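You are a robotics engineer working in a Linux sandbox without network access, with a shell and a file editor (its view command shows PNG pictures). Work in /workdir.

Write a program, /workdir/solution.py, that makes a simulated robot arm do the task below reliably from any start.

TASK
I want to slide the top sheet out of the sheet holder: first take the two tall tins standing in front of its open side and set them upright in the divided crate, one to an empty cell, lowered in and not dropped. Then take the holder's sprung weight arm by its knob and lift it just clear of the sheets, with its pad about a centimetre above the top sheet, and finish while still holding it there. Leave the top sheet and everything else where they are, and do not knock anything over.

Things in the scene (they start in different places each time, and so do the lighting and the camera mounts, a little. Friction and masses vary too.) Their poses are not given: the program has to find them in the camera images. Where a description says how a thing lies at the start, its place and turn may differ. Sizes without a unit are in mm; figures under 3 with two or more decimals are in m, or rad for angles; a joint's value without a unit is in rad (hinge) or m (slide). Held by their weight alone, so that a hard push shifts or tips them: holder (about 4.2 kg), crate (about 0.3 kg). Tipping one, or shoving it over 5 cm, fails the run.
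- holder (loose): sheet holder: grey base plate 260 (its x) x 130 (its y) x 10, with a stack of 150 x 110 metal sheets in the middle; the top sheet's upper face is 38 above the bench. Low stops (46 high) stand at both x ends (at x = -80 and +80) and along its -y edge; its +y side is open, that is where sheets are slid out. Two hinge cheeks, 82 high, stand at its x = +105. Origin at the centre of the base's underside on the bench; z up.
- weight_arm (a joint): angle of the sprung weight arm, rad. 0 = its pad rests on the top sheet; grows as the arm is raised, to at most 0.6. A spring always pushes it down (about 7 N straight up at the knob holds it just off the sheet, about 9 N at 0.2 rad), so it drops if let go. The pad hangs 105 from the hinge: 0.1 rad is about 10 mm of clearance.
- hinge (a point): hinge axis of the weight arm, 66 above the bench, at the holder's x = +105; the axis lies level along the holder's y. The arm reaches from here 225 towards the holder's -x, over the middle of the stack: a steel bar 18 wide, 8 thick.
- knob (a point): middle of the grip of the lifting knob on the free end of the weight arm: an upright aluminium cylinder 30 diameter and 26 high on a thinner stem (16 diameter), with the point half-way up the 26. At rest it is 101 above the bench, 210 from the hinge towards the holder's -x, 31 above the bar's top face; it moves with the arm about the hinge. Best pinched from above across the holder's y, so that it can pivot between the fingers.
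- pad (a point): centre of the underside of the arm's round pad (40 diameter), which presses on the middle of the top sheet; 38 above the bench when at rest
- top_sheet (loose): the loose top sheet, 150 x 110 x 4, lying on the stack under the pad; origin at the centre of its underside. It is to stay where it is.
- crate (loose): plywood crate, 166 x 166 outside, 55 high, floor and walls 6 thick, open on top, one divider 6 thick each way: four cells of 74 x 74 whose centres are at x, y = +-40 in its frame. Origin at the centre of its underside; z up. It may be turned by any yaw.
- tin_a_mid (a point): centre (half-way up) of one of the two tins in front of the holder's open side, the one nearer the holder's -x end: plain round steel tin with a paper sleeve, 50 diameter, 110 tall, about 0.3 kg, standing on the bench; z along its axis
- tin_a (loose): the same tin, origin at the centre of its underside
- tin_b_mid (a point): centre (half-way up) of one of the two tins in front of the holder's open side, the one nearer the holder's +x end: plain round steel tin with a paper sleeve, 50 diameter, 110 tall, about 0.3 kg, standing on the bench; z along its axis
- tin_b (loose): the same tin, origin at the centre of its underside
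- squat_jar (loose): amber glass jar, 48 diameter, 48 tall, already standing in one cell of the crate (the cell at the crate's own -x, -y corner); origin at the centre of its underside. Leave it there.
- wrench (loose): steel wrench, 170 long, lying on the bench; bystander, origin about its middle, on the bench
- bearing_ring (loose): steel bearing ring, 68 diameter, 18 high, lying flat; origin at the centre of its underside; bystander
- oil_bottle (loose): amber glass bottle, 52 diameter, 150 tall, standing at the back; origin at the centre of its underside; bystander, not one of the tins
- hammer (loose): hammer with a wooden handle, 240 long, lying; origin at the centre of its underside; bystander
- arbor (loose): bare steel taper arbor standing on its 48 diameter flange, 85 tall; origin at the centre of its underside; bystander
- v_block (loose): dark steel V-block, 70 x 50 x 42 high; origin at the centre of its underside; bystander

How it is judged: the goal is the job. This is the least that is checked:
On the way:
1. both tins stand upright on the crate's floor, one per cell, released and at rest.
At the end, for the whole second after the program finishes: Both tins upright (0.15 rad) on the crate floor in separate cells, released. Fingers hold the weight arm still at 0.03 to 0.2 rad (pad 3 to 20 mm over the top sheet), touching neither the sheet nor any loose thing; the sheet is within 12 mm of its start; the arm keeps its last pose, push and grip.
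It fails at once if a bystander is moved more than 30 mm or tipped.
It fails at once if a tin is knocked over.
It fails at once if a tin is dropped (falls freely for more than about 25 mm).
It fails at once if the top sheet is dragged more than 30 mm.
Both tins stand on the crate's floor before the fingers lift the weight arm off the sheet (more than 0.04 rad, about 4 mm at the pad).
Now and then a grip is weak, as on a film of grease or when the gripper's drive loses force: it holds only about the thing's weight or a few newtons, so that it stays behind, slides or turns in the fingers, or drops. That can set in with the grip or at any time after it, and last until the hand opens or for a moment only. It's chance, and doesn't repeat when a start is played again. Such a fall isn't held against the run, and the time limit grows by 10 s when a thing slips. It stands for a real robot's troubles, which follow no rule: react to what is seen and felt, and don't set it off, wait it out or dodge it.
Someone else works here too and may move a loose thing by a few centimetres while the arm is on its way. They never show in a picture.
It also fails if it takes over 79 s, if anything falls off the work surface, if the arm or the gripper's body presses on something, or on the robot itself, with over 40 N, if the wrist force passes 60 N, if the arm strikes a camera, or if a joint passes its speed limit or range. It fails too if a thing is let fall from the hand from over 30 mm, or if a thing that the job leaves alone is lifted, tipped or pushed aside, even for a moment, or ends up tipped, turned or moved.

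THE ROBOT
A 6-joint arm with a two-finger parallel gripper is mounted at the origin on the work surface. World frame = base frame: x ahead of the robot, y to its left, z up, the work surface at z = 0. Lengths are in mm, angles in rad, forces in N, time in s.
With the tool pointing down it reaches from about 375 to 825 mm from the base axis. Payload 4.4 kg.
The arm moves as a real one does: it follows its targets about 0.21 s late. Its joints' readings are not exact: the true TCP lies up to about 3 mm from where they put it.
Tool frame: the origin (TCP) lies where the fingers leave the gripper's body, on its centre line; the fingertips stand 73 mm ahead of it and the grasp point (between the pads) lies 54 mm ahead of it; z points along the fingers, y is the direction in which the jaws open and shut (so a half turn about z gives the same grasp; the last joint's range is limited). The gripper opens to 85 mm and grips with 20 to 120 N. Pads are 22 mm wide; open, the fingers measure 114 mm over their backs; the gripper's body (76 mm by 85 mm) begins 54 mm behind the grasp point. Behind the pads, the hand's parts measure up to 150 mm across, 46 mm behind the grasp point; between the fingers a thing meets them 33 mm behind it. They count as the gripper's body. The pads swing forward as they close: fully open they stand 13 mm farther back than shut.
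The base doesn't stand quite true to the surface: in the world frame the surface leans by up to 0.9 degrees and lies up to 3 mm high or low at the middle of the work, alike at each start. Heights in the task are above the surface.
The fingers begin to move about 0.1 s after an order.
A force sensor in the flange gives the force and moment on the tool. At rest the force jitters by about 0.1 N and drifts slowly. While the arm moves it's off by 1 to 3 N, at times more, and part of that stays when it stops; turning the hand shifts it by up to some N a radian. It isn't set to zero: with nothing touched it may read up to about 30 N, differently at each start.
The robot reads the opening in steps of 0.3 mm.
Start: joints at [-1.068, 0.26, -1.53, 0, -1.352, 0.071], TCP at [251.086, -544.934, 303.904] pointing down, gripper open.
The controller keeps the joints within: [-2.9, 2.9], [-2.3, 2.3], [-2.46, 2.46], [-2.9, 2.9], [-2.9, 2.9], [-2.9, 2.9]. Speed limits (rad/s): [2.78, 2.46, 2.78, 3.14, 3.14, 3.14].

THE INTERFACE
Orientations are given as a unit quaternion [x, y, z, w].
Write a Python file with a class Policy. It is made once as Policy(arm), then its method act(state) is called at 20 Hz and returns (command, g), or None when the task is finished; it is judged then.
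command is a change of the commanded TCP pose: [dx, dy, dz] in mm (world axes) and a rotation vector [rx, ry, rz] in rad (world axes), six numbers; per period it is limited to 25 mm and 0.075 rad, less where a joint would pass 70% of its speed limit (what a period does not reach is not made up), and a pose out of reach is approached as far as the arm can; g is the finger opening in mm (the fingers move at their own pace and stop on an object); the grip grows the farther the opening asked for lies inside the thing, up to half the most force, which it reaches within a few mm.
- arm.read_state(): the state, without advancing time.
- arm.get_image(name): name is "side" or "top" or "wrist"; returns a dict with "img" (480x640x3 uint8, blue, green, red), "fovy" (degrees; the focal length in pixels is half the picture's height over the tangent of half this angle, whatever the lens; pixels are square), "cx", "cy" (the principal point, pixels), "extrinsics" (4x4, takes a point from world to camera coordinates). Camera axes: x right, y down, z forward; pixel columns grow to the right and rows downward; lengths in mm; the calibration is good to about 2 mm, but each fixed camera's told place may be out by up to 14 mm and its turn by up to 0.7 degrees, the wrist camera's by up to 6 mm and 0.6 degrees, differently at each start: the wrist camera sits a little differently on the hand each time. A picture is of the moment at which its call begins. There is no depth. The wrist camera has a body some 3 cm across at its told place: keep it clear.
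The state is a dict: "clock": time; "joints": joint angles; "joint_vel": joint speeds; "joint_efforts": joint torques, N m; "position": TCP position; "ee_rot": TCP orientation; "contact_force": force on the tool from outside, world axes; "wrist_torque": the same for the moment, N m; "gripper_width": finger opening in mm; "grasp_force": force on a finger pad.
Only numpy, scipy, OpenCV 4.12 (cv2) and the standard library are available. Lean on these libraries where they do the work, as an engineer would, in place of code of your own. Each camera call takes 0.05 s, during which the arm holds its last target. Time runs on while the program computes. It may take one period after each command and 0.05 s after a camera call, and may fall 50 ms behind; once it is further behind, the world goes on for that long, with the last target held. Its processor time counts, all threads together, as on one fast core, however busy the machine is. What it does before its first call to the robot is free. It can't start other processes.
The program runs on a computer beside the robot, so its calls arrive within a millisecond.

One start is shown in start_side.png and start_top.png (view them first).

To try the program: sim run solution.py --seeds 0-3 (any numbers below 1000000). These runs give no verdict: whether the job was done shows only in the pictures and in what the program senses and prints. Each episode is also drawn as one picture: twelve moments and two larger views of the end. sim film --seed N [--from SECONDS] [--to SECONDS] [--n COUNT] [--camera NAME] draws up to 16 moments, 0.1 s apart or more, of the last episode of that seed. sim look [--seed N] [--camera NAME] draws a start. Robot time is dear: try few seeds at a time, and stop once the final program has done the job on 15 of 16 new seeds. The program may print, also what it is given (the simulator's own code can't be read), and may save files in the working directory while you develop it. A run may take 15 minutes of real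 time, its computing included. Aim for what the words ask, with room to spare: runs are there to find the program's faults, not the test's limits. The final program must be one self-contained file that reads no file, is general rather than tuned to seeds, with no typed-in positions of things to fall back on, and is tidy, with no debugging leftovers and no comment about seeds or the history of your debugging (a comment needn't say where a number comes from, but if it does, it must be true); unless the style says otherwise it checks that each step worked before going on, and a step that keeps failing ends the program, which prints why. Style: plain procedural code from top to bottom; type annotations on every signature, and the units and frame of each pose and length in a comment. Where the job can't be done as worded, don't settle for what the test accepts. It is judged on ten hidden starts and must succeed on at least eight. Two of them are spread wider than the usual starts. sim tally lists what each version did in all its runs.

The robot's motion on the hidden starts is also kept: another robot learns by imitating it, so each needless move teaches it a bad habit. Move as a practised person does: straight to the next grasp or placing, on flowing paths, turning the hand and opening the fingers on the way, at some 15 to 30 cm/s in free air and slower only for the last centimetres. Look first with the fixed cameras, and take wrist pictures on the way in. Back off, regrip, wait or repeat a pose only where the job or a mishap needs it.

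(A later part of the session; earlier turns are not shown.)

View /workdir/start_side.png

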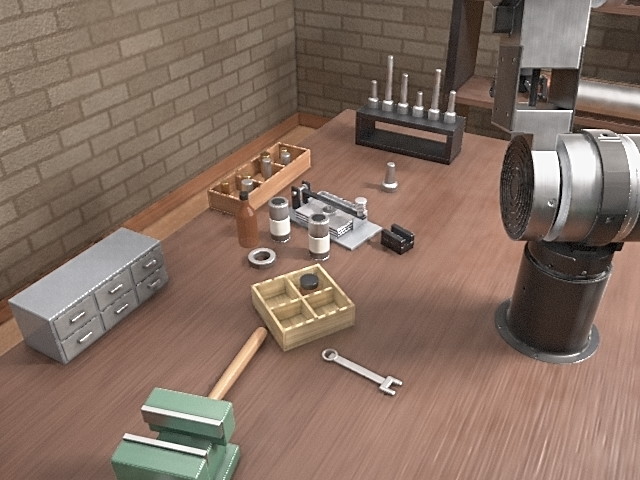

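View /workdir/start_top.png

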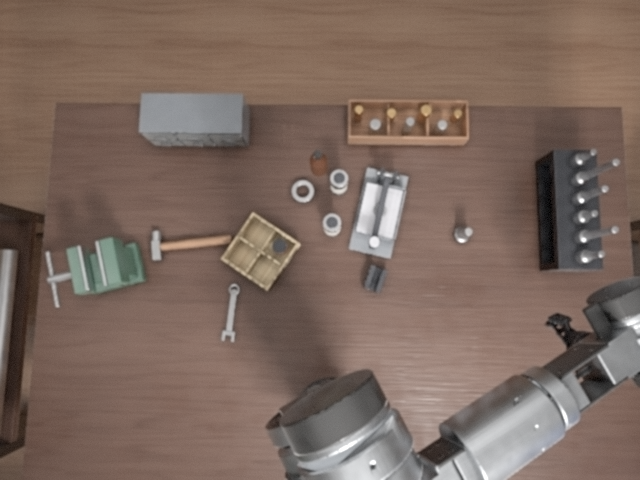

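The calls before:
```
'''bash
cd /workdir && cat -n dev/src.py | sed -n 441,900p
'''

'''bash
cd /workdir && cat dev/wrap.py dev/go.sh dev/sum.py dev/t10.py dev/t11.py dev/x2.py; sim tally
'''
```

```text
   441	    raise StepFailed("the fingers do not open")
   442	
   443	
   444	# ---------------------------------------------------------------- the wrist camera
   445	
   446	
   447	def locate_wrist_camera(robot: Robot) -> None:
   448	    """Correct the wrist camera's told place by where it sees the open finger pads."""
   449	    for _ in range(ATTEMPTS):
   450	        state = robot.arm.read_state()
   451	        view = make_view(robot.arm.get_image("wrist"), np.zeros(3))
   452	        told = np.r_[state["position"], hand_pose(state)[3]]
   453	        offsets = np.vstack([disc_grid(10, 1) + [0, 0, z] for z in range(-6, 7, 2)])
   454	        pose, _ = search(view, PADS, told, offsets, NO_TURN, 1)
   455	        pose, _, fits = refine(view, PADS, pose, np.array([5, 5, 5, 0.005]))
   456	        if fits > 0.7:
   457	            robot.camera_shift = Rotation.from_quat(state["ee_rot"]).inv().apply((told - pose)[:3])
   458	            return
   459	    raise StepFailed("the wrist camera does not show the finger pads")
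   460	
   461	
   462	def hide(view: View, points: Array) -> None:
   463	    """Blank the part of a view that a convex body with these corners (world mm) covers."""
   464	    cv2.fillConvexPoly(view.maps, cv2.convexHull(project(view, points).astype(np.int32)),
   465	                       (np.nan,) * 4)
   466	
   467	
   468	def look(robot: Robot) -> tuple[View, Array]:
   469	    """A wrist picture with the hand blanked out, and the hand pose at which it was taken."""
   470	    state = robot.arm.read_state()
   471	    turn = Rotation.from_quat(state["ee_rot"])
   472	    view = make_view(robot.arm.get_image("wrist"), turn.apply(robot.camera_shift))
   473	    robot.looked = state["clock"]
   474	    half = state["gripper_width"] / 2
   475	    tip = 74 - 13 * (half / 42.5) ** 3
   476	    parts = [[[x, y, z] for x in (-40, 10) for y in (-60, 60) for z in (-20, 0)]]  # mm, tool frame
   477	    for side in (-1, 1):
   478	        parts.append([[x, side * y, z] for x in (-12, 12) for y, z in
   479	                      ((half - 1, tip), (half + 12, tip), (half - 1, tip - 38), (half + 20, tip - 38))])
   480	        parts.append([[x, side * y, z] for x in (-15, 15) for y, z in
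   481	                      ((half + 2, tip - 35), (half + 35, tip - 40), (half / 2 + 4, 0), (85, 0))])
   482	    for part in parts:
   483	        hide(view, state["position"] + turn.apply(part))
   484	    return view, hand_pose(state)
   485	
   486	
   487	def picture_due(robot: Robot, gap: float = PICTURE_GAP) -> bool:
   488	    """Whether the last wrist picture is gap seconds old."""
   489	    return robot.state["clock"] - robot.looked > gap - PERIOD / 2
   490	
   491	
   492	def follow(robot: Robot, view: View, scene: Scene, thing: Thing, radius: float = 70) -> None:
   493	    """Update a thing's pose from a wrist view, if it shows within radius (mm) of where it was."""
   494	    pixel = project(view, thing.pose[:3] + [0, 0, thing.height / 2])
   495	    if np.any(np.abs(pixel - [320, 240]) > [400, 320]):
   496	        return
   497	    if thing in scene.bottles:
   498	        pose, contrast = search(view, BOTTLE, thing.pose, disc_grid(radius, 4), NO_TURN, 4)
   499	        found = contrast > 0.6
   500	    elif thing in scene.tins:
   501	        others = [tin.pose for tin in scene.tins if tin is not thing]
   502	        pose = find_tin(view, thing.pose, radius, others + [to_world(scene.crate.pose, JAR_CELL)])
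   503	        if pose is None:
   504	            return
   505	        pose, pinned, fits = refine(view, TIN, pose, np.array([10, 10, 0.02, 0.001]))
   506	        if pinned > 0.55:  # enough of the lid shows to tell its height by its size
   507	            pose, pinned, fits = refine(view, TIN, pose, np.array([10, 10, 1.5, 0.001]))
   508	        LOG(robot, 'follow', thing.name, pose, pinned, fits)
   509	        found = fits > 0.6 and pinned > 0.25
   510	    else:
   511	        turns = np.linspace(-0.4, 0.4, 11)
   512	        pose, _ = search(view, thing.outline, thing.pose, disc_grid(radius, 6), turns, 5)
   513	        pose, _ = search(view, thing.outline, pose, disc_grid(7, 1.5), turns / 6, 2)
   514	        pose, pinned, fits = refine(view, thing.outline, pose, np.array([10, 10, 0.02, 0.1]))
   515	        pose[2] = thing.pose[2]
   516	        LOG(robot, 'follow', thing.name, pose, pinned, fits)
   517	        found = fits > 0.6 and pinned > (0.18 if thing is scene.crate else 0.12)
   518	    if found:
   519	        thing.pose, thing.seen = pose, robot.looked
   520	
   521	
   522	def stale(robot: Robot, thing: Thing) -> bool:
   523	    """Whether the last few wrist pictures have all missed a thing."""
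   524	    return robot.state["clock"] - thing.seen > 3 * PICTURE_GAP
   525	
   526	
   527	def find_held(view: View, outline: Array, expected: Array, play: float) -> Array | None:
   528	    """Pose of a thing in the fingers: as expected to within play (mm) sideways, or slid down."""
   529	    offsets = np.outer(np.arange(8, -46, -0.5), [0, 0, 1])
   530	    pose, _ = search(view, outline, expected, offsets, NO_TURN, 1.0)
   531	    pose, pinned, fits = refine(view, outline, pose, np.array([play, play, 3, 0.0001]))
   532	    LOG(None, 'held', pose - expected, pinned, fits)
   533	    return pose if pinned > 0.03 and fits > 0.55 else None
   534	
   535	
   536	# ---------------------------------------------------------------- the tins
   537	
   538	TIN_WIDTH = 50.0  # mm
   539	TIN_GRIP = 87.0  # mm from a tin's underside to the grasp point
   540	OVERTRAVEL = 7.0  # mm that a tin is lowered past the expected floor, feeling for it
   541	CARRY_GAP = 28.0  # mm under the carried tin
   542	BOTTLE_GAP = 60.0  # mm from the carried tin's axis to the bottle, which is as high as the fingers
   543	FREE_CELLS = np.array([[40.0, -40, 6], [-40, 40, 6], [40, 40, 6]])  # mm, floors in the crate frame
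   544	
   545	
   546	def obstacles(scene: Scene, tin: Thing) -> list[tuple[Array, float, float]]:
   547	    """Tall things other than the tin: place (x, y), radius and top, in world mm."""
   548	    tall = [(thing.pose[:2], thing.radius, thing.pose[2] + thing.height)
   549	            for thing in scene.tins + scene.bottles if thing is not tin]
   550	    knob_and_cheeks = ((-105, 15, 114), (105, 35, 82))
   551	    return tall + [(to_world(scene.holder.pose, [x, 0, 0])[:2], radius, top)
   552	                   for x, radius, top in knob_and_cheeks]
   553	
   554	
   555	def knob_yaw(holder: Thing) -> float:
   556	    """The hand's yaw (rad) with its jaws across the holder and its camera away from the base."""
   557	    bearing = np.arctan2(holder.pose[1], holder.pose[0])
   558	    return bearing + wrap(holder.pose[3] - bearing, np.pi)
   559	
   560	
   561	def roomy_yaw(scene: Scene, tin: Thing, place: Array, liked: float) -> float:
   562	    """The yaw (rad) nearest the liked one that leaves the open fingers room at place (world mm)."""
   563	    yaws = liked + np.linspace(-1.5, 1.5, 61)
   564	    jaws = np.c_[-np.sin(yaws), np.cos(yaws)]
   565	    cost = 8 * np.abs(yaws - liked)
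   566	    cost[np.abs(yaws - np.arctan2(place[1], place[0])) > 2.3] = np.inf  # the last joint's range
   567	    for centre, radius, _ in obstacles(scene, tin):
   568	        offset = centre - place[:2]
   569	        nearest = np.clip(jaws @ offset, -55, 55)[:, None] * jaws
   570	        room = np.linalg.norm(offset - nearest, axis=1) - radius - 18  # mm
   571	        cost += np.maximum(25 - room, 0) ** 2 / 10
   572	    return float(yaws[np.argmin(cost)])
   573	
   574	
   575	def swerve(scene: Scene, start: Array, end: Array) -> Array:
   576	    """The point (x, y) to head for to pass the bottle on the base's side; all in world mm."""
   577	    way = end[:2] - start[:2]
   578	    for bottle in scene.bottles:
   579	        offset = bottle.pose[:2] - start[:2]
   580	        berth = bottle.radius + BOTTLE_GAP + 4  # mm
   581	        side = np.sign(offset[1] * start[0] - offset[0] * start[1])  # +1: the base is on the left
   582	        bearing = np.arctan2(offset[1], offset[0])
   583	        passing = side * wrap(np.arctan2(way[1], way[0]) - bearing, 2 * np.pi)  # rad
   584	        needed = np.arcsin(min(berth / np.linalg.norm(offset), 1.0)) + 0.03  # rad
   585	        beyond = np.dot(end[:2] - bottle.pose[:2], way) > 0
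   586	        if beyond and -0.3 < passing < needed and np.linalg.norm(way - offset) > berth:
   587	            return start[:2] + flat_turn(side * (needed - passing))[:2, :2] @ way
   588	    return end[:2]
   589	
   590	
   591	def carry_height(scene: Scene, tin: Thing, start: Array, end: Array) -> float:
   592	    """Height (world mm) for the tin's underside on a straight way from start to end (world mm)."""
   593	    way = end[:2] - start[:2]
   594	    height = scene.crate.pose[2] + scene.crate.height
   595	    for centre, radius, top in obstacles(scene, tin):
   596	        share = np.dot(centre - start[:2], way) / (np.dot(way, way) + 1e-9)
   597	        aside = np.linalg.norm(centre - start[:2] - way * min(share, 1))
   598	        if share > 0 and aside < radius + (BOTTLE_GAP if top > 130 else 42):
   599	            height = max(height, top)
   600	    return height + CARRY_GAP
   601	
   602	
   603	def cell_of(scene: Scene, tin: Thing) -> Array | None:
   604	    """The cell (mm, crate frame) on whose floor the tin stands, if any."""
   605	    place = (tin.pose[:3] - scene.crate.pose[:3]) @ flat_turn(scene.crate.pose[3])
   606	    return next((cell for cell in FREE_CELLS if np.all(np.abs(place - cell) < [17, 17, 10])), None)
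   607	
   608	
   609	def choose_cell(scene: Scene, tin: Thing) -> Array:
   610	    """The cell (mm, crate frame) farthest from the other tin, so neither is in the other's way."""
   611	    other = next(thing for thing in scene.tins if thing is not tin)
   612	    return max(FREE_CELLS[:2],
   613	               key=lambda cell: np.linalg.norm(to_world(scene.crate.pose, cell) - other.pose[:3]))
   614	
   615	
   616	def reach_tin(robot: Robot, scene: Scene, tin: Thing) -> Generator[Command, None, bool]:
   617	    """Bring the open fingers down around a standing tin, following it on the way."""
   618	    robot.opening = WIDE_OPEN
   619	    liked = knob_yaw(scene.holder)
   620	    yaw = roomy_yaw(scene, tin, tin.pose, liked)
   621	    for _ in ticks(robot, 6.0):
   622	        hover = tin.pose[2] + TIN_HEIGHT + 22  # mm, world
   623	        away = np.linalg.norm(robot.target[:2] - tin.pose[:2])  # mm
   624	        if picture_due(robot) and away < 260:
   625	            view, _ = look(robot)
   626	            follow(robot, view, scene, tin, 100 if stale(robot, tin) and away < 10 else 70)
   627	            if robot.target[2] > hover + 20:
   628	                for thing in scene.tins + scene.bottles + [scene.holder]:
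   629	                    if thing is not tin:
   630	                        follow(robot, view, scene, thing, 50)
   631	                yaw = roomy_yaw(scene, tin, tin.pose, liked if away > 120 else yaw)
   632	        goal = np.r_[tin.pose[:3] + [0, 0, TIN_GRIP], yaw, 0]
   633	        if stale(robot, tin) and robot.target[2] > hover - 3:
   634	            goal[2] = TRAVEL_HEIGHT
   635	        elif arrived(robot, goal, 3, 7):
   636	            return True
   637	        yield steer(robot, over_and_down(robot, goal, TRAVEL_HEIGHT, hover))
   638	    return False
   639	
   640	
   641	def watch_tin(robot: Robot, scene: Scene, tin: Thing, hang: Array) -> Array:
   642	    """Look at the held tin and the crate; returns the hang, lengthened if the tin has slid.
   643	
   644	    The hang runs from the grasp point to the tin's underside: mm, z up, x along the hand's yaw.
   645	    """
   646	    view, hand = look(robot)
   647	    held = find_held(view, HELD_TIN, np.r_[to_world(hand, hang), hand[3]], 0.3)
   648	    if held is not None and abs(held[2] - hand[2] - hang[2]) > 4:
   649	        hang = np.r_[hang[:2], held[2] - hand[2]]
   650	    if held is not None or robot.state["grasp_force"] > 5:
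   651	        tin.pose = np.r_[to_world(hand, hang), 0]
   652	    hide(view, to_world(hand, np.vstack([disc_grid(28, 4) + hang + [0, 0, z] for z in (0, 110)])))
   653	    placed = [(other, cell_of(scene, other)) for other in scene.tins if other is not tin]
   654	    follow(robot, view, scene, scene.crate)
   655	    for other, cell in placed:
   656	        if cell is not None:
   657	            other.pose = np.r_[to_world(scene.crate.pose, cell), 0]
   658	    return hang
   659	
   660	
   661	def way_to_cell(robot: Robot, scene: Scene, tin: Thing, standing: Array, hang: Array) -> Array:
   662	    """The hand pose to head for now, given the one at which the tin will stand in its cell.
   663	
   664	    The hang is as in watch_tin. The tin goes in only while the crate has just been seen.
   665	    """
   666	    goal = np.r_[swerve(scene, robot.target, standing), standing[2] - OVERTRAVEL, standing[3:]]
   667	    hover = scene.crate.pose[2] + scene.crate.height + 12 - hang[2]  # mm, world
   668	    cruise = carry_height(scene, tin, robot.target, goal) - hang[2]  # mm, world
   669	    if stale(robot, scene.crate) and robot.target[2] > hover - 3:
   670	        goal[2] = cruise
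   671	    return over_and_down(robot, goal, cruise, hover)
   672	
   673	
   674	def carry_tin(robot: Robot, scene: Scene, tin: Thing) -> Generator[Command, None, bool]:
   675	    """Lift the gripped tin, carry it to a cell and lower it; tell whether it was set down.
   676	
   677	    A tin that slides as it is lifted is set down where it was, for a fresh grip.
   678	    """
   679	    start = hand_pose(robot.state)
   680	    hang = (tin.pose[:3] - start[:3]) @ flat_turn(start[3]) * [1, 0, 1]  # the jaws have centred it
   681	    origin = to_world(start, hang)  # world mm
   682	    cell = choose_cell(scene, tin)
   683	    yaw = roomy_yaw(scene, tin, to_world(scene.crate.pose, cell), robot.target[3])
   684	    lightest = robot.opening + 0.33  # mm
   685	    lifted = put_back = landing = False
   686	    forces = []  # N, world z
   687	    for _ in ticks(robot, 9.0):
   688	        if robot.state["gripper_width"] < TIN_WIDTH - 4:
   689	            tin.pose[2] = origin[2]
   690	            return False
   691	        if not landing and picture_due(robot, PICTURE_GAP if lifted else 0.15):
   692	            hang = watch_tin(robot, scene, tin, hang)
   693	            LOG(robot, 'hang', hang)
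   694	            put_back = put_back or (not lifted and hang[2] < origin[2] - start[2] - 7)
   695	            lifted = lifted or (not put_back and tin.pose[2] > origin[2] + 10)
   696	        hand = hand_pose(robot.state)
   697	        floor = origin if put_back else to_world(scene.crate.pose, cell)  # world mm
   698	        air = hand[2] + hang[2] - floor[2]  # mm under the tin
   699	        landing = air < 24 and (put_back or (lifted and np.linalg.norm(hand[:2] - floor[:2]) < 20))
   700	
   701	        # The arm is stiff: a light grip lets the tin give in the fingers as it touches down.
   702	        if landing:
   703	            robot.opening = lightest
   704	        elif hand[2] > start[2] + 1:
   705	            robot.opening = TIN_WIDTH - 12
   706	        forces.append(robot.state["contact_force"][2])
   707	        touched = air < 12 and forces[-1] > np.median(forces[-6:]) + 3
   708	        if landing and (touched or air < (3 if put_back else 2 - OVERTRAVEL)):
   709	            LOG(robot, 'touch', air, forces[-1] - np.median(forces[-6:]), robot.state["grasp_force"])
   710	            yield halt(robot)
   711	            if touched and not put_back:
   712	                scene.crate.pose[2] += np.clip(air, -4, 4)
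   713	            tin.pose = np.r_[to_world(hand, hang)[:2], floor[2], 0]
   714	            return True
   715	
   716	        if lifted:
   717	            way = way_to_cell(robot, scene, tin, np.r_[floor - flat_turn(yaw) @ hang, yaw, 0], hang)
   718	        else:
   719	            lift = -OVERTRAVEL if put_back else scene.crate.height + CARRY_GAP  # mm
   720	            way = np.r_[robot.target[:2], origin[2] - hang[2] + lift, robot.target[3:]]
   721	        if way[2] > robot.target[2]:
   722	            climb = min(CLIMB_SPEED, 60 + 10 * max(hand[2] - start[2], 0))  # mm/s
   723	        else:
   724	            climb = min(130, 16 + 4 * max(robot.target[2] + hang[2] - floor[2] - 6, 0))
   725	        yield steer(robot, way, climb)
   726	    raise StepFailed(f"found no way to set {tin.name} down")
   727	
   728	
   729	def stands_free(robot: Robot, tin: Thing) -> bool:
   730	    """Whether the tin just let go stands where it was set down."""
   731	    view, hand = look(robot)
   732	    pose = find_held(view, HELD_TIN, np.r_[tin.pose[:3], hand[3]], 1)
   733	    if pose is None or np.linalg.norm(pose[:3] - tin.pose[:3]) > 8:
   734	        return False
   735	    tin.seen = robot.looked
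   736	    return True
   737	
   738	
   739	def seek_tin(robot: Robot, scene: Scene, tin: Thing) -> Generator[Command, None, None]:
   740	    """Find a tin that is not where it should be, from above where it was last."""
   741	    goal = np.r_[tin.pose[:2], TRAVEL_HEIGHT + 50, robot.target[3], 0]
   742	    tin.seen = -np.inf
   743	    for _ in ticks(robot, 3.0):
   744	        if picture_due(robot):
   745	            view, _ = look(robot)
   746	            follow(robot, view, scene, tin, 130)
   747	            if not stale(robot, tin):
   748	                follow(robot, view, scene, scene.crate)
   749	                return
   750	        yield steer(robot, over_and_down(robot, goal, TRAVEL_HEIGHT, TRAVEL_HEIGHT))
   751	    raise StepFailed(f"{tin.name} is nowhere to be seen standing")
   752	
   753	
   754	def stow_tin(robot: Robot, scene: Scene, tin: Thing) -> Generator[Command, None, None]:
   755	    """Get one tin to stand in a cell of the crate."""
   756	    for _ in range(ATTEMPTS):
   757	        known = yield from reach_tin(robot, scene, tin)
   758	        if known:
   759	            if tin is scene.tins[0]:  # its lid has told how high the bench lies
   760	                scene.crate.pose[2] = scene.holder.pose[2] = tin.pose[2]
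   761	            if (yield from grip(robot, TIN_WIDTH)):
   762	                known = yield from carry_tin(robot, scene, tin)
   763	            yield from release(robot, WIDE_OPEN)
   764	        if not (known and stands_free(robot, tin)):
   765	            LOG(robot, 'SEEK')
   766	            yield from seek_tin(robot, scene, tin)
   767	        if cell_of(scene, tin) is not None:
   768	            return
   769	        LOG(robot, 'RETRY')
   770	    raise StepFailed(f"{tin.name} is still not in the crate after {ATTEMPTS} tries")
   771	
   772	
   773	# ---------------------------------------------------------------- the weight arm
   774	
   775	KNOB_WIDTH = 30.0  # mm
   776	KNOB_OPENING = 65.0  # mm
   777	KNOB_GRIP = np.array([-105.0, 0, 101])  # mm, holder frame
   778	HINGE = np.array([105.0, 0, 66])  # mm, holder frame
   779	KNOB_LEVER = 210.0  # mm from the hinge
   780	LIFT_ANGLE = 0.1  # rad, for 10 mm under the pad
   781	LIFT_TIME = 1.0  # s
   782	
   783	
   784	def reach_knob(robot: Robot, scene: Scene) -> Generator[Command, None, bool]:
   785	    """Bring the open fingers down around the knob, following the holder on the way."""
   786	    holder = scene.holder
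   787	    for _ in ticks(robot, 6.0):
   788	        knob = to_world(holder.pose, KNOB_GRIP)
   789	        hover = knob[2] + 42  # mm, world
   790	        away = np.linalg.norm(robot.target[:2] - knob[:2])  # mm
   791	        if away < 150:
   792	            robot.opening = KNOB_OPENING
   793	        if picture_due(robot) and away < 260:
   794	            view, _ = look(robot)
   795	            follow(robot, view, scene, holder, 100 if stale(robot, holder) and away < 10 else 70)
   796	            pose, pinned, _ = refine(view, KNOB, holder.pose, np.array([3, 3, 0.01, 0.0001]))
   797	            LOG(robot, 'knob', pose - holder.pose, pinned)
   798	            if away < 30 and pinned > 0.5:
   799	                holder.pose = pose
   800	        goal = np.r_[to_world(holder.pose, KNOB_GRIP), knob_yaw(holder), 0]
   801	        if stale(robot, holder) and robot.target[2] > hover - 3:
   802	            goal[2] = TRAVEL_HEIGHT
   803	        elif arrived(robot, goal, 2, 5):
   804	            return True
   805	        yield steer(robot, over_and_down(robot, goal, TRAVEL_HEIGHT, hover))
   806	    return False
   807	
   808	
   809	def swung(holder: Thing, start: Array, angle: float) -> Array:
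   810	    """A hand pose moved about the hinge by an angle (rad, up is positive); the knob pivots in it."""
   811	    hinge = to_world(holder.pose, HINGE)
   812	    turn = Rotation.from_rotvec(angle * flat_turn(holder.pose[3])[:, 1])
   813	    return np.r_[hinge + turn.apply(start[:3] - hinge), start[3:]]
   814	
   815	
   816	def raise_knob(robot: Robot, holder: Thing, free_force: float) -> Generator[Command, None, None]:
   817	    """Swing the gripped knob up by the lift angle; free_force is world z force (N), hand empty."""
   818	    start = np.r_[hand_pose(robot.state)[:3], robot.target[3:]]
   819	    top = swung(holder, start, LIFT_ANGLE)
   820	    # Friction holds the joints back, the elbow most. Leading them keeps the hand on the arc, so
   821	    # that it does not drag the holder towards the base.
   822	    lead = np.r_[4.5 * start[:2] / np.linalg.norm(start[:2]), 9, 0, 0]  # mm, world
   823	    for gone in ticks(robot, 2.5):
   824	        rest = top[2] - hand_pose(robot.state)[2]  # mm
   825	        if gone > LIFT_TIME and rest < 2:
   826	            break
   827	        if gone > 0.3 or robot.state["contact_force"][2] < free_force + 2:
   828	            robot.opening = KNOB_WIDTH - 1.6  # squeeze as the load comes on
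   829	        share = (1 - np.cos(np.pi * min(gone / LIFT_TIME, 1))) / 2
   830	        leading = np.clip(min((gone + PERIOD) / 0.2, (rest - 3.5) / 9), 0, 1)
   831	        yield command(robot, swung(holder, start, share * LIFT_ANGLE) + leading * lead)
   832	    yield command(robot, top)
   833	
   834	
   835	def lower_knob(robot: Robot, holder: Thing, angle: float,
   836	               free_force: float) -> Generator[Command, None, None]:
   837	    """Swing the knob down by an angle (rad), or until world z force passes free_force (N)."""
   838	    start = robot.target
   839	    for gone in ticks(robot, angle / LIFT_ANGLE * LIFT_TIME):
   840	        if robot.state["contact_force"][2] > free_force + 3:
   841	            break
   842	        yield command(robot, swung(holder, start, -LIFT_ANGLE * (gone + PERIOD) / LIFT_TIME))
   843	
   844	
   845	def lift_knob(robot: Robot, holder: Thing, free_force: float) -> Generator[Command, None, bool]:
   846	    """Swing the gripped knob up; if it does not come up and stay up, lower it and say so.
   847	
   848	    free_force is the world z force (N) read with the hand empty.
   849	    """
   850	    view, start = look(robot)
   851	    resting = find_held(view, KNOB, holder.pose, 0.05)
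   852	    resting = holder.pose if resting is None else resting
   853	    before = refine(view, HOLDER[:30], holder.pose, np.array([5,5,.1,.05]))[0]  # LOG
   854	    yield from raise_knob(robot, holder, free_force)
   855	
   856	    # Once the hand is still, two pictures in a row must show the knob where it was in the fingers.
   857	    goal = robot.target
   858	    lean = flat_turn(holder.pose[3]) @ [13 * LIFT_ANGLE, 0, 0]  # mm, of the knob's top as it pivots
   859	    sag, sound = 0.0, 0  # mm, count
   860	    for _ in ticks(robot, 2.5):
   861	        if picture_due(robot):
   862	            view, hand = look(robot)
   863	            expected = resting + np.r_[hand[:3] - start[:3] + lean, 0]
   864	            held = find_held(view, KNOB, expected, 0.05)
   865	            pull = free_force - robot.state["contact_force"][2]  # N
   866	            if held is not None:
   867	                sag = expected[2] - held[2]
   868	            LOG(robot, 'hold', sag, pull, hand - start, np.abs(robot.state["joint_vel"]).max(), held is None)
   869	            if sag > 5 or robot.state["gripper_width"] < KNOB_WIDTH - 4:
   870	                break
   871	            still = arrived(robot, goal, 6, 5) and np.abs(robot.state["joint_vel"]).max() < 0.02
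   872	            bearing = pull > (6.5 if held is None else 4.5) and robot.state["grasp_force"] > 15
   873	            sound = sound + 1 if still and bearing else 0
   874	            if sound == 2:
   875	                LOG(robot, 'hold shift', refine(view, HOLDER[:30], holder.pose, np.array([5,5,.1,.05]))[0] - before)
   876	                return True
   877	        yield steer(robot, goal)
   878	    yield from lower_knob(robot, holder, LIFT_ANGLE - max(sag, 0) / KNOB_LEVER, free_force)
   879	    return False
   880	
   881	
   882	def hold_weight_arm(robot: Robot, scene: Scene) -> Generator[Command, None, None]:
   883	    """Lift the weight arm by its knob until its pad is clear of the sheets, and keep hold."""
   884	    for _ in range(ATTEMPTS):
   885	        if not (yield from reach_knob(robot, scene)):
   886	            continue
   887	        free_force = robot.state["contact_force"][2]  # N
   888	        gripped = yield from grip(robot, KNOB_WIDTH)
   889	        if gripped and (yield from lift_knob(robot, scene.holder, free_force)):
   890	            return
   891	        LOG(robot, 'RETRY knob')
   892	        yield from release(robot, KNOB_OPENING)
   893	    raise StepFailed(f"the weight arm is still not held up after {ATTEMPTS} tries")
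   894	
   895	
   896	# ---------------------------------------------------------------- the job
   897	
   898	
   899	def do_job(robot: Robot) -> Generator[Command, None, None]:
   900	    """The whole job, as a stream of commands."""
```

```text


import pickle, time as _time
np.set_printoptions(precision=2, suppress=True, linewidth=200)
_F = {}
def _put(*rec):
    if 'f' in _F:
        pickle.dump(rec, _F['f']); _F['f'].flush()
        if _F['f'].tell() > 4e7:
            _F['n'] += 1; _F['f'] = open('/workdir/data/run_%s.%02d' % (_F['tag'], _F['n']), 'wb')
def LOG(robot, *a):
    _put('log', _F.get('t', 0), ' '.join('%.2f' % x if isinstance(x, float) else str(x) for x in a))
class _Arm:
    def __init__(s, arm): s.arm = arm
    def read_state(s): return s.arm.read_state()
    def get_image(s, n):
        st = s.arm.read_state(); v = s.arm.get_image(n)
        if 'f' not in _F:
            tag = '%d' % int(abs(v['extrinsics'][0][3]) * 1e4); print('TAG', tag)
            _F['f'] = open('/workdir/data/run_%s.00' % tag, 'wb'); _F['tag'] = tag; _F['n'] = 0
        _put('pic', st['clock'], n, v, st); return v
_P = Policy
class Policy(_P):
    def __init__(s, arm): _P.__init__(s, _Arm(arm))
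    def act(s, st):
        _F['t'] = st['clock']; t = _time.process_time()
        r = _P.act(s, st)
        _put('st', st['clock'], st, s.robot.target.copy(), s.robot.opening, _time.process_time() - t)
        return r
#!/bin/bash
cd /workdir; cat dev/src.py dev/wrap.py > dev/run.py
[ -n "$2" ] && cat $2 >> dev/run.py
sim run dev/run.py --seeds $1 > /tmp/o 2>&1
awk '/^seed [0-9]+:/{s=$2} /TAG/{print s,$2}' /tmp/o | tr -d : | while read s t; do cat data/run_$t.* > data/r$s.pkl; rm data/run_$t.*; done
grep -v "TAG\|printed:" /tmp/o
import sys;sys.path.insert(0,'/workdir/dev')
from show import *
for s in sys.argv[1:]:
    o=load(s);print('== seed',s,'maxcpu %.0f'%max(r[5]*1e3 for r in o if r[0]=='st' and r[1]>0))
    last={};top={};first={}
    for r in o:
        if r[0]!='log':continue
        w=r[2].split()
        if w[0] in('touch','SEEK','RETRY','LYING') or (w[0]=='hold' and (w[1]=='shift' or abs(float(w[1]))>2 or w[-1]=='True')):print('  %.2f'%r[1],r[2])
        if w[0]=='top':top[r[2][4:r[2].index('[')]]=np.array(r[2][r[2].index('[')+1:r[2].index(']')].split(),float)
        if w[0]=='follow':
            nm=r[2][7:r[2].index('[')];p=np.array(r[2][r[2].index('[')+1:r[2].index(']')].split(),float);a,b=map(float,w[-2:])
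            if b>.6 and a>{'c':.18,'h':.12,'t':.25}[nm[0]]:
                if nm in last and np.linalg.norm(p[:2]-last[nm][:2])<150 and np.linalg.norm(p[:2]-last[nm][:2])>7:print('  %.2f'%r[1],'JUMP',nm,p-last[nm],a,b)
                last[nm]=p;first.setdefault(nm,p)
    print('  wrist-top',{k.strip():(first[k]-top[k])[:2].round().tolist() for k in first if k in top})
    S=[r for r in o if r[0]=='st'];F=np.array([r[2]['contact_force'] for r in S]);T=np.array([r[1] for r in S]);W=np.array([r[2]['gripper_width'] for r in S])
    k=np.where(W<31.5)[0]
    if len(k):
        d=F[k[0]:]-F[k[0]-2];print('  knob: max lateral %.1f down %.1f'%(np.hypot(d[:,0],d[:,1]).max(),d[:,2].max()),'end',d[-1],'gf %.0f'%S[-1][2]['grasp_force'])
    print('  hang range',[ '%.1f'%f([float(r[2].replace(']',' ').replace('[',' ').split()[-1]) for r in o if r[0]=='log' and r[2].startswith('hang')]) for f in (min,max)],'held misses',sum(1 for r in o if r[0]=='log' and r[2].startswith('held') and float(r[2].split()[-1])<=.55))
    print('  dips',[(round(r[1],2),round(r[2]['grasp_force'])) for a,r in zip(S,S[1:]) if a[2]['grasp_force']>25 and r[2]['grasp_force']<.8*a[2]['grasp_force'] and a[4]<40 and a[4]==r[4]])
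import sys;sys.path.insert(0,'dev')
from run import *
import glob
d=pickle.load(open('data/s0.pkl','rb'))['top'];rng=np.random.default_rng(0);ims=[];out=[]
for f in sorted(glob.glob('data/tops/*.png')):
    im=cv2.imread(f);R=[]
    for dim in (0,1):
        x=np.clip(im*.33+rng.normal(0,3.5,im.shape[:2])[...,None]+rng.normal(0,1.5,im.shape),0,255).astype(np.uint8) if dim else im
        v=make_view({**d,'img':x},np.zeros(3))
        try:sc=survey(v);R.append(sc)
        except StepFailed as e:print(f,dim,e);R.append(None)
    sc=R[0]
    if sc is None:continue
    if R[1]:
        e=[np.abs(a.pose-b.pose)*[1,1,0,0] for a,b in zip([sc.holder,sc.crate,*sc.tins,*sc.bottles],[R[1].holder,R[1].crate,*R[1].tins,*R[1].bottles])]
        if np.max(e)>14 or len(sc.bottles)!=len(R[1].bottles) or abs(wrap(sc.crate.pose[3]-R[1].crate.pose[3],2*np.pi))>.3:print(f,'dim differs',np.max(e,1),len(sc.bottles),len(R[1].bottles))
    v=make_view({**d,'img':im},np.zeros(3));im=cv2.resize(im,None,fx=2,fy=2)
    for x in [sc.holder,sc.crate,*sc.tins,*sc.bottles]:
        for q in project(v,to_world(x.pose,seen_edges(v,x.outline,x.pose)[0]))*2+.5:cv2.circle(im,tuple(np.round(q).astype(int)),2,(0,255,0),-1)
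    cv2.circle(im,tuple((project(v,to_world(sc.crate.pose,[-40,-40,54]))*2).astype(int)),6,(0,0,255),-1)
    t=cv2.resize(im[240:680,340:980],(192,132),interpolation=cv2.INTER_AREA);cv2.putText(t,f[-7:-4],(2,128),0,.4,(0,255,255),1);ims.append(t)
    out.append([int(f[-7:-4]),*sc.holder.pose[[0,1]],wrap(sc.holder.pose[3],6.283)*57,*sc.crate.pose[:2],np.hypot(*sc.tins[1].pose[:2]),np.hypot(*sc.tins[0].pose[:2]),np.hypot(*sc.crate.pose[:2]),min([np.linalg.norm((b.pose-t.pose)[:2]) for b in sc.bottles for t in sc.tins]+[999]),im.mean()])
while len(ims)%10:ims.append(ims[0]*0)
cv2.imwrite('pics/a.png',np.vstack([np.hstack(ims[i:i+10]) for i in range(0,len(ims),10)]))
o=np.array(out)
for j,n in enumerate('hx hy hyaw cx cy rb ra rc bottle bright'.split(),1):
    k=np.argsort(o[:,j]);print(n,[(int(o[i,0]),int(o[i,j])) for i in [*k[:3],*k[-3:]]])
import sys;sys.path.insert(0,'dev')
from run import *
import glob
d=pickle.load(open('data/s0.pkl','rb'))['top'];o=[];ims=[]
for f in sorted(glob.glob('data/tops/*.png')):
    im=cv2.imread(f);v=make_view({**d,'img':im},np.zeros(3));g=np.array([600,0,0,0.]);off=disc_grid(400,6)
    sc=match(v,BOTTLE,g,off,9);i=sc.argmax();far=np.linalg.norm(off-off[i],axis=1)>45
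    o.append([int(f[-7:-4]),sc[i],sc[far].max(),*(g[:2]+off[i,:2]),*(g[:2]+off[far][sc[far].argmax(),:2])])
o=np.array(o);np.set_printoptions(precision=2,suppress=True);k=np.argsort(o[:,1]-o[:,2]);print(o[k[:8]]);print(o[:,1].min(),o[:,2].max(),o[:,3:5].min(0),o[:,3:5].max(0))
ims=[cv2.resize(cv2.imread(f'data/tops/{s}.png')[110:330,190:450],None,fx=2.4,fy=2.4) for s in (111,224,231,int(o[k[0],0]),int(o[k[1],0]),int(o[k[2],0]))]
cv2.imwrite('pics/a.png',np.vstack([np.hstack(ims[:3]),np.hstack(ims[3:])]))
# wrist bottle scores
import run
from show import load
class A:
    def __init__(s,v):s.v=v
    def read_state(s):return s.v[4]
    def get_image(s,n):return s.v[3]
for s in (5,13,15,16,18,19,21,24,27,28,29):
    ps=[r for r in load(s) if r[0]=='pic'];S=survey(make_view(ps[0][3],np.zeros(3)));b=S.bottles[0]
    r=Robot(A(ps[1]),None,np.zeros(5));locate_wrist_camera(r);o=[]
    for p in ps[2:]:
        if p[4]['gripper_width']>80 and hand_pose(p[4])[2]>150:
            r.arm=A(p);v,h=look(r);q,c=search(v,BOTTLE,b.pose,disc_grid(50,4),NO_TURN,4)
            if c>.3:o.append((round(c,2),*(q-b.pose)[:2].astype(int).tolist()))
    print(s,o)
_Q = Policy
_sv = survey
def survey(v):
    _F['scene'] = _sv(v); return _F['scene']
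class Policy(_Q):
    done = set(); t0 = None
    def act(s, st):
        r = _Q.act(s, st)
        if r is None: return r
        c, g = r; w = st['gripper_width']; sc = _F['scene']; h = hand_pose(st); t = st['clock']
        if 'stay' in MODE and 'stay' not in s.done:
            if st['grasp_force'] > 7: s.t0 = s.t0 or t
            if s.t0:
                if g > 60: s.done.add('stay'); s.t0 = None
                else: g = 50.1
        if 'knob' in MODE and 'knob' not in s.done and w < 35:
            if st['grasp_force'] > 7: s.t0 = s.t0 or t
            if s.t0 and t > s.t0 + KT:
                if g > 60: s.done.add('knob'); s.t0 = None
                else: g = 29.98
        if 'drop' in MODE and 'drop' not in s.done and w < 60 and h[2] > 150 and np.linalg.norm(h[:2] - sc.crate.pose[:2]) < DD:
            s.t0 = s.t0 or t; g = 52
            if t > s.t0 + .3: s.done.add('drop'); s.t0 = None
        if 'move' in MODE:
            for th, d, ok in ((sc.tins[0], [35, -30], w > 80), (sc.crate, [-35, 35], w < 52), (sc.holder, [30, -35], w < 70 and w > 60 and t > 14)):
                p = to_world(th.pose, KNOB_GRIP) if th is sc.holder else th.pose
                if th.name not in s.done and ok and np.linalg.norm(h[:2] - p[:2]) < (120 if th is sc.crate else 70):
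                    s.done.add(th.name); th.pose = th.pose + [*d, 0, 0 if th is sc.tins[0] else .2]; LOG(None, 'RETRY (belief moved)', th.name)
        return c, g
versions 1-1: 2 runs
version 2, dev/cap.py: 38 runs, on seeds 2-39; peak wrist force 0 N, highest fall 0 mm, largest shift of a thing to be left alone 0 mm
version 3, dev/fly.py: 3 runs, on seeds 0-2; peak wrist force 2 N, highest fall 0 mm, largest shift of a thing to be left alone 0 mm
version 4, dev/run.py: 1 runs, on seeds 0; peak wrist force 46 N, highest fall 0 mm, largest shift of a thing to be left alone 0 mm
version 5, dev/run.py: 1 runs, on seeds 1; peak wrist force 33 N, highest fall 0 mm, largest shift of a thing to be left alone 0 mm
version 6, dev/run.py: 4 runs, on seeds 0-3; peak wrist force 42 N, highest fall 0 mm, largest shift of a thing to be left alone 2 mm
version 7, dev/run.py: 6 runs, on seeds 4-9; peak wrist force 31 N, highest fall 0 mm, largest shift of a thing to be left alone 6 mm
version 8, dev/run.py: 6 runs, on seeds 8,10-14; peak wrist force 28 N, highest fall 0 mm, largest shift of a thing to be left alone 1 mm
version 9, dev/run.py: 8 runs, on seeds 15-22; peak wrist force 68 N, highest fall 0 mm, largest shift of a thing to be left alone 2 mm
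version 10, dev/run.py: 8 runs, on seeds 18,23-29; peak wrist force 31 N, highest fall 0 mm, largest shift of a thing to be left alone 1 mm
version 11, dev/run.py: 1 runs, on seeds 0; peak wrist force 20 N, highest fall 0 mm, largest shift of a thing to be left alone 0 mm
version 12, dev/run.py: 1 runs, on seeds 11; peak wrist force 18 N, highest fall 0 mm, largest shift of a thing to be left alone 1 mm
version 13, dev/run.py: 3 runs, on seeds 4,22,34; peak wrist force 20 N, highest fall 54 mm, largest shift of a thing to be left alone 4 mm
The program as it stands hasn't run.
```

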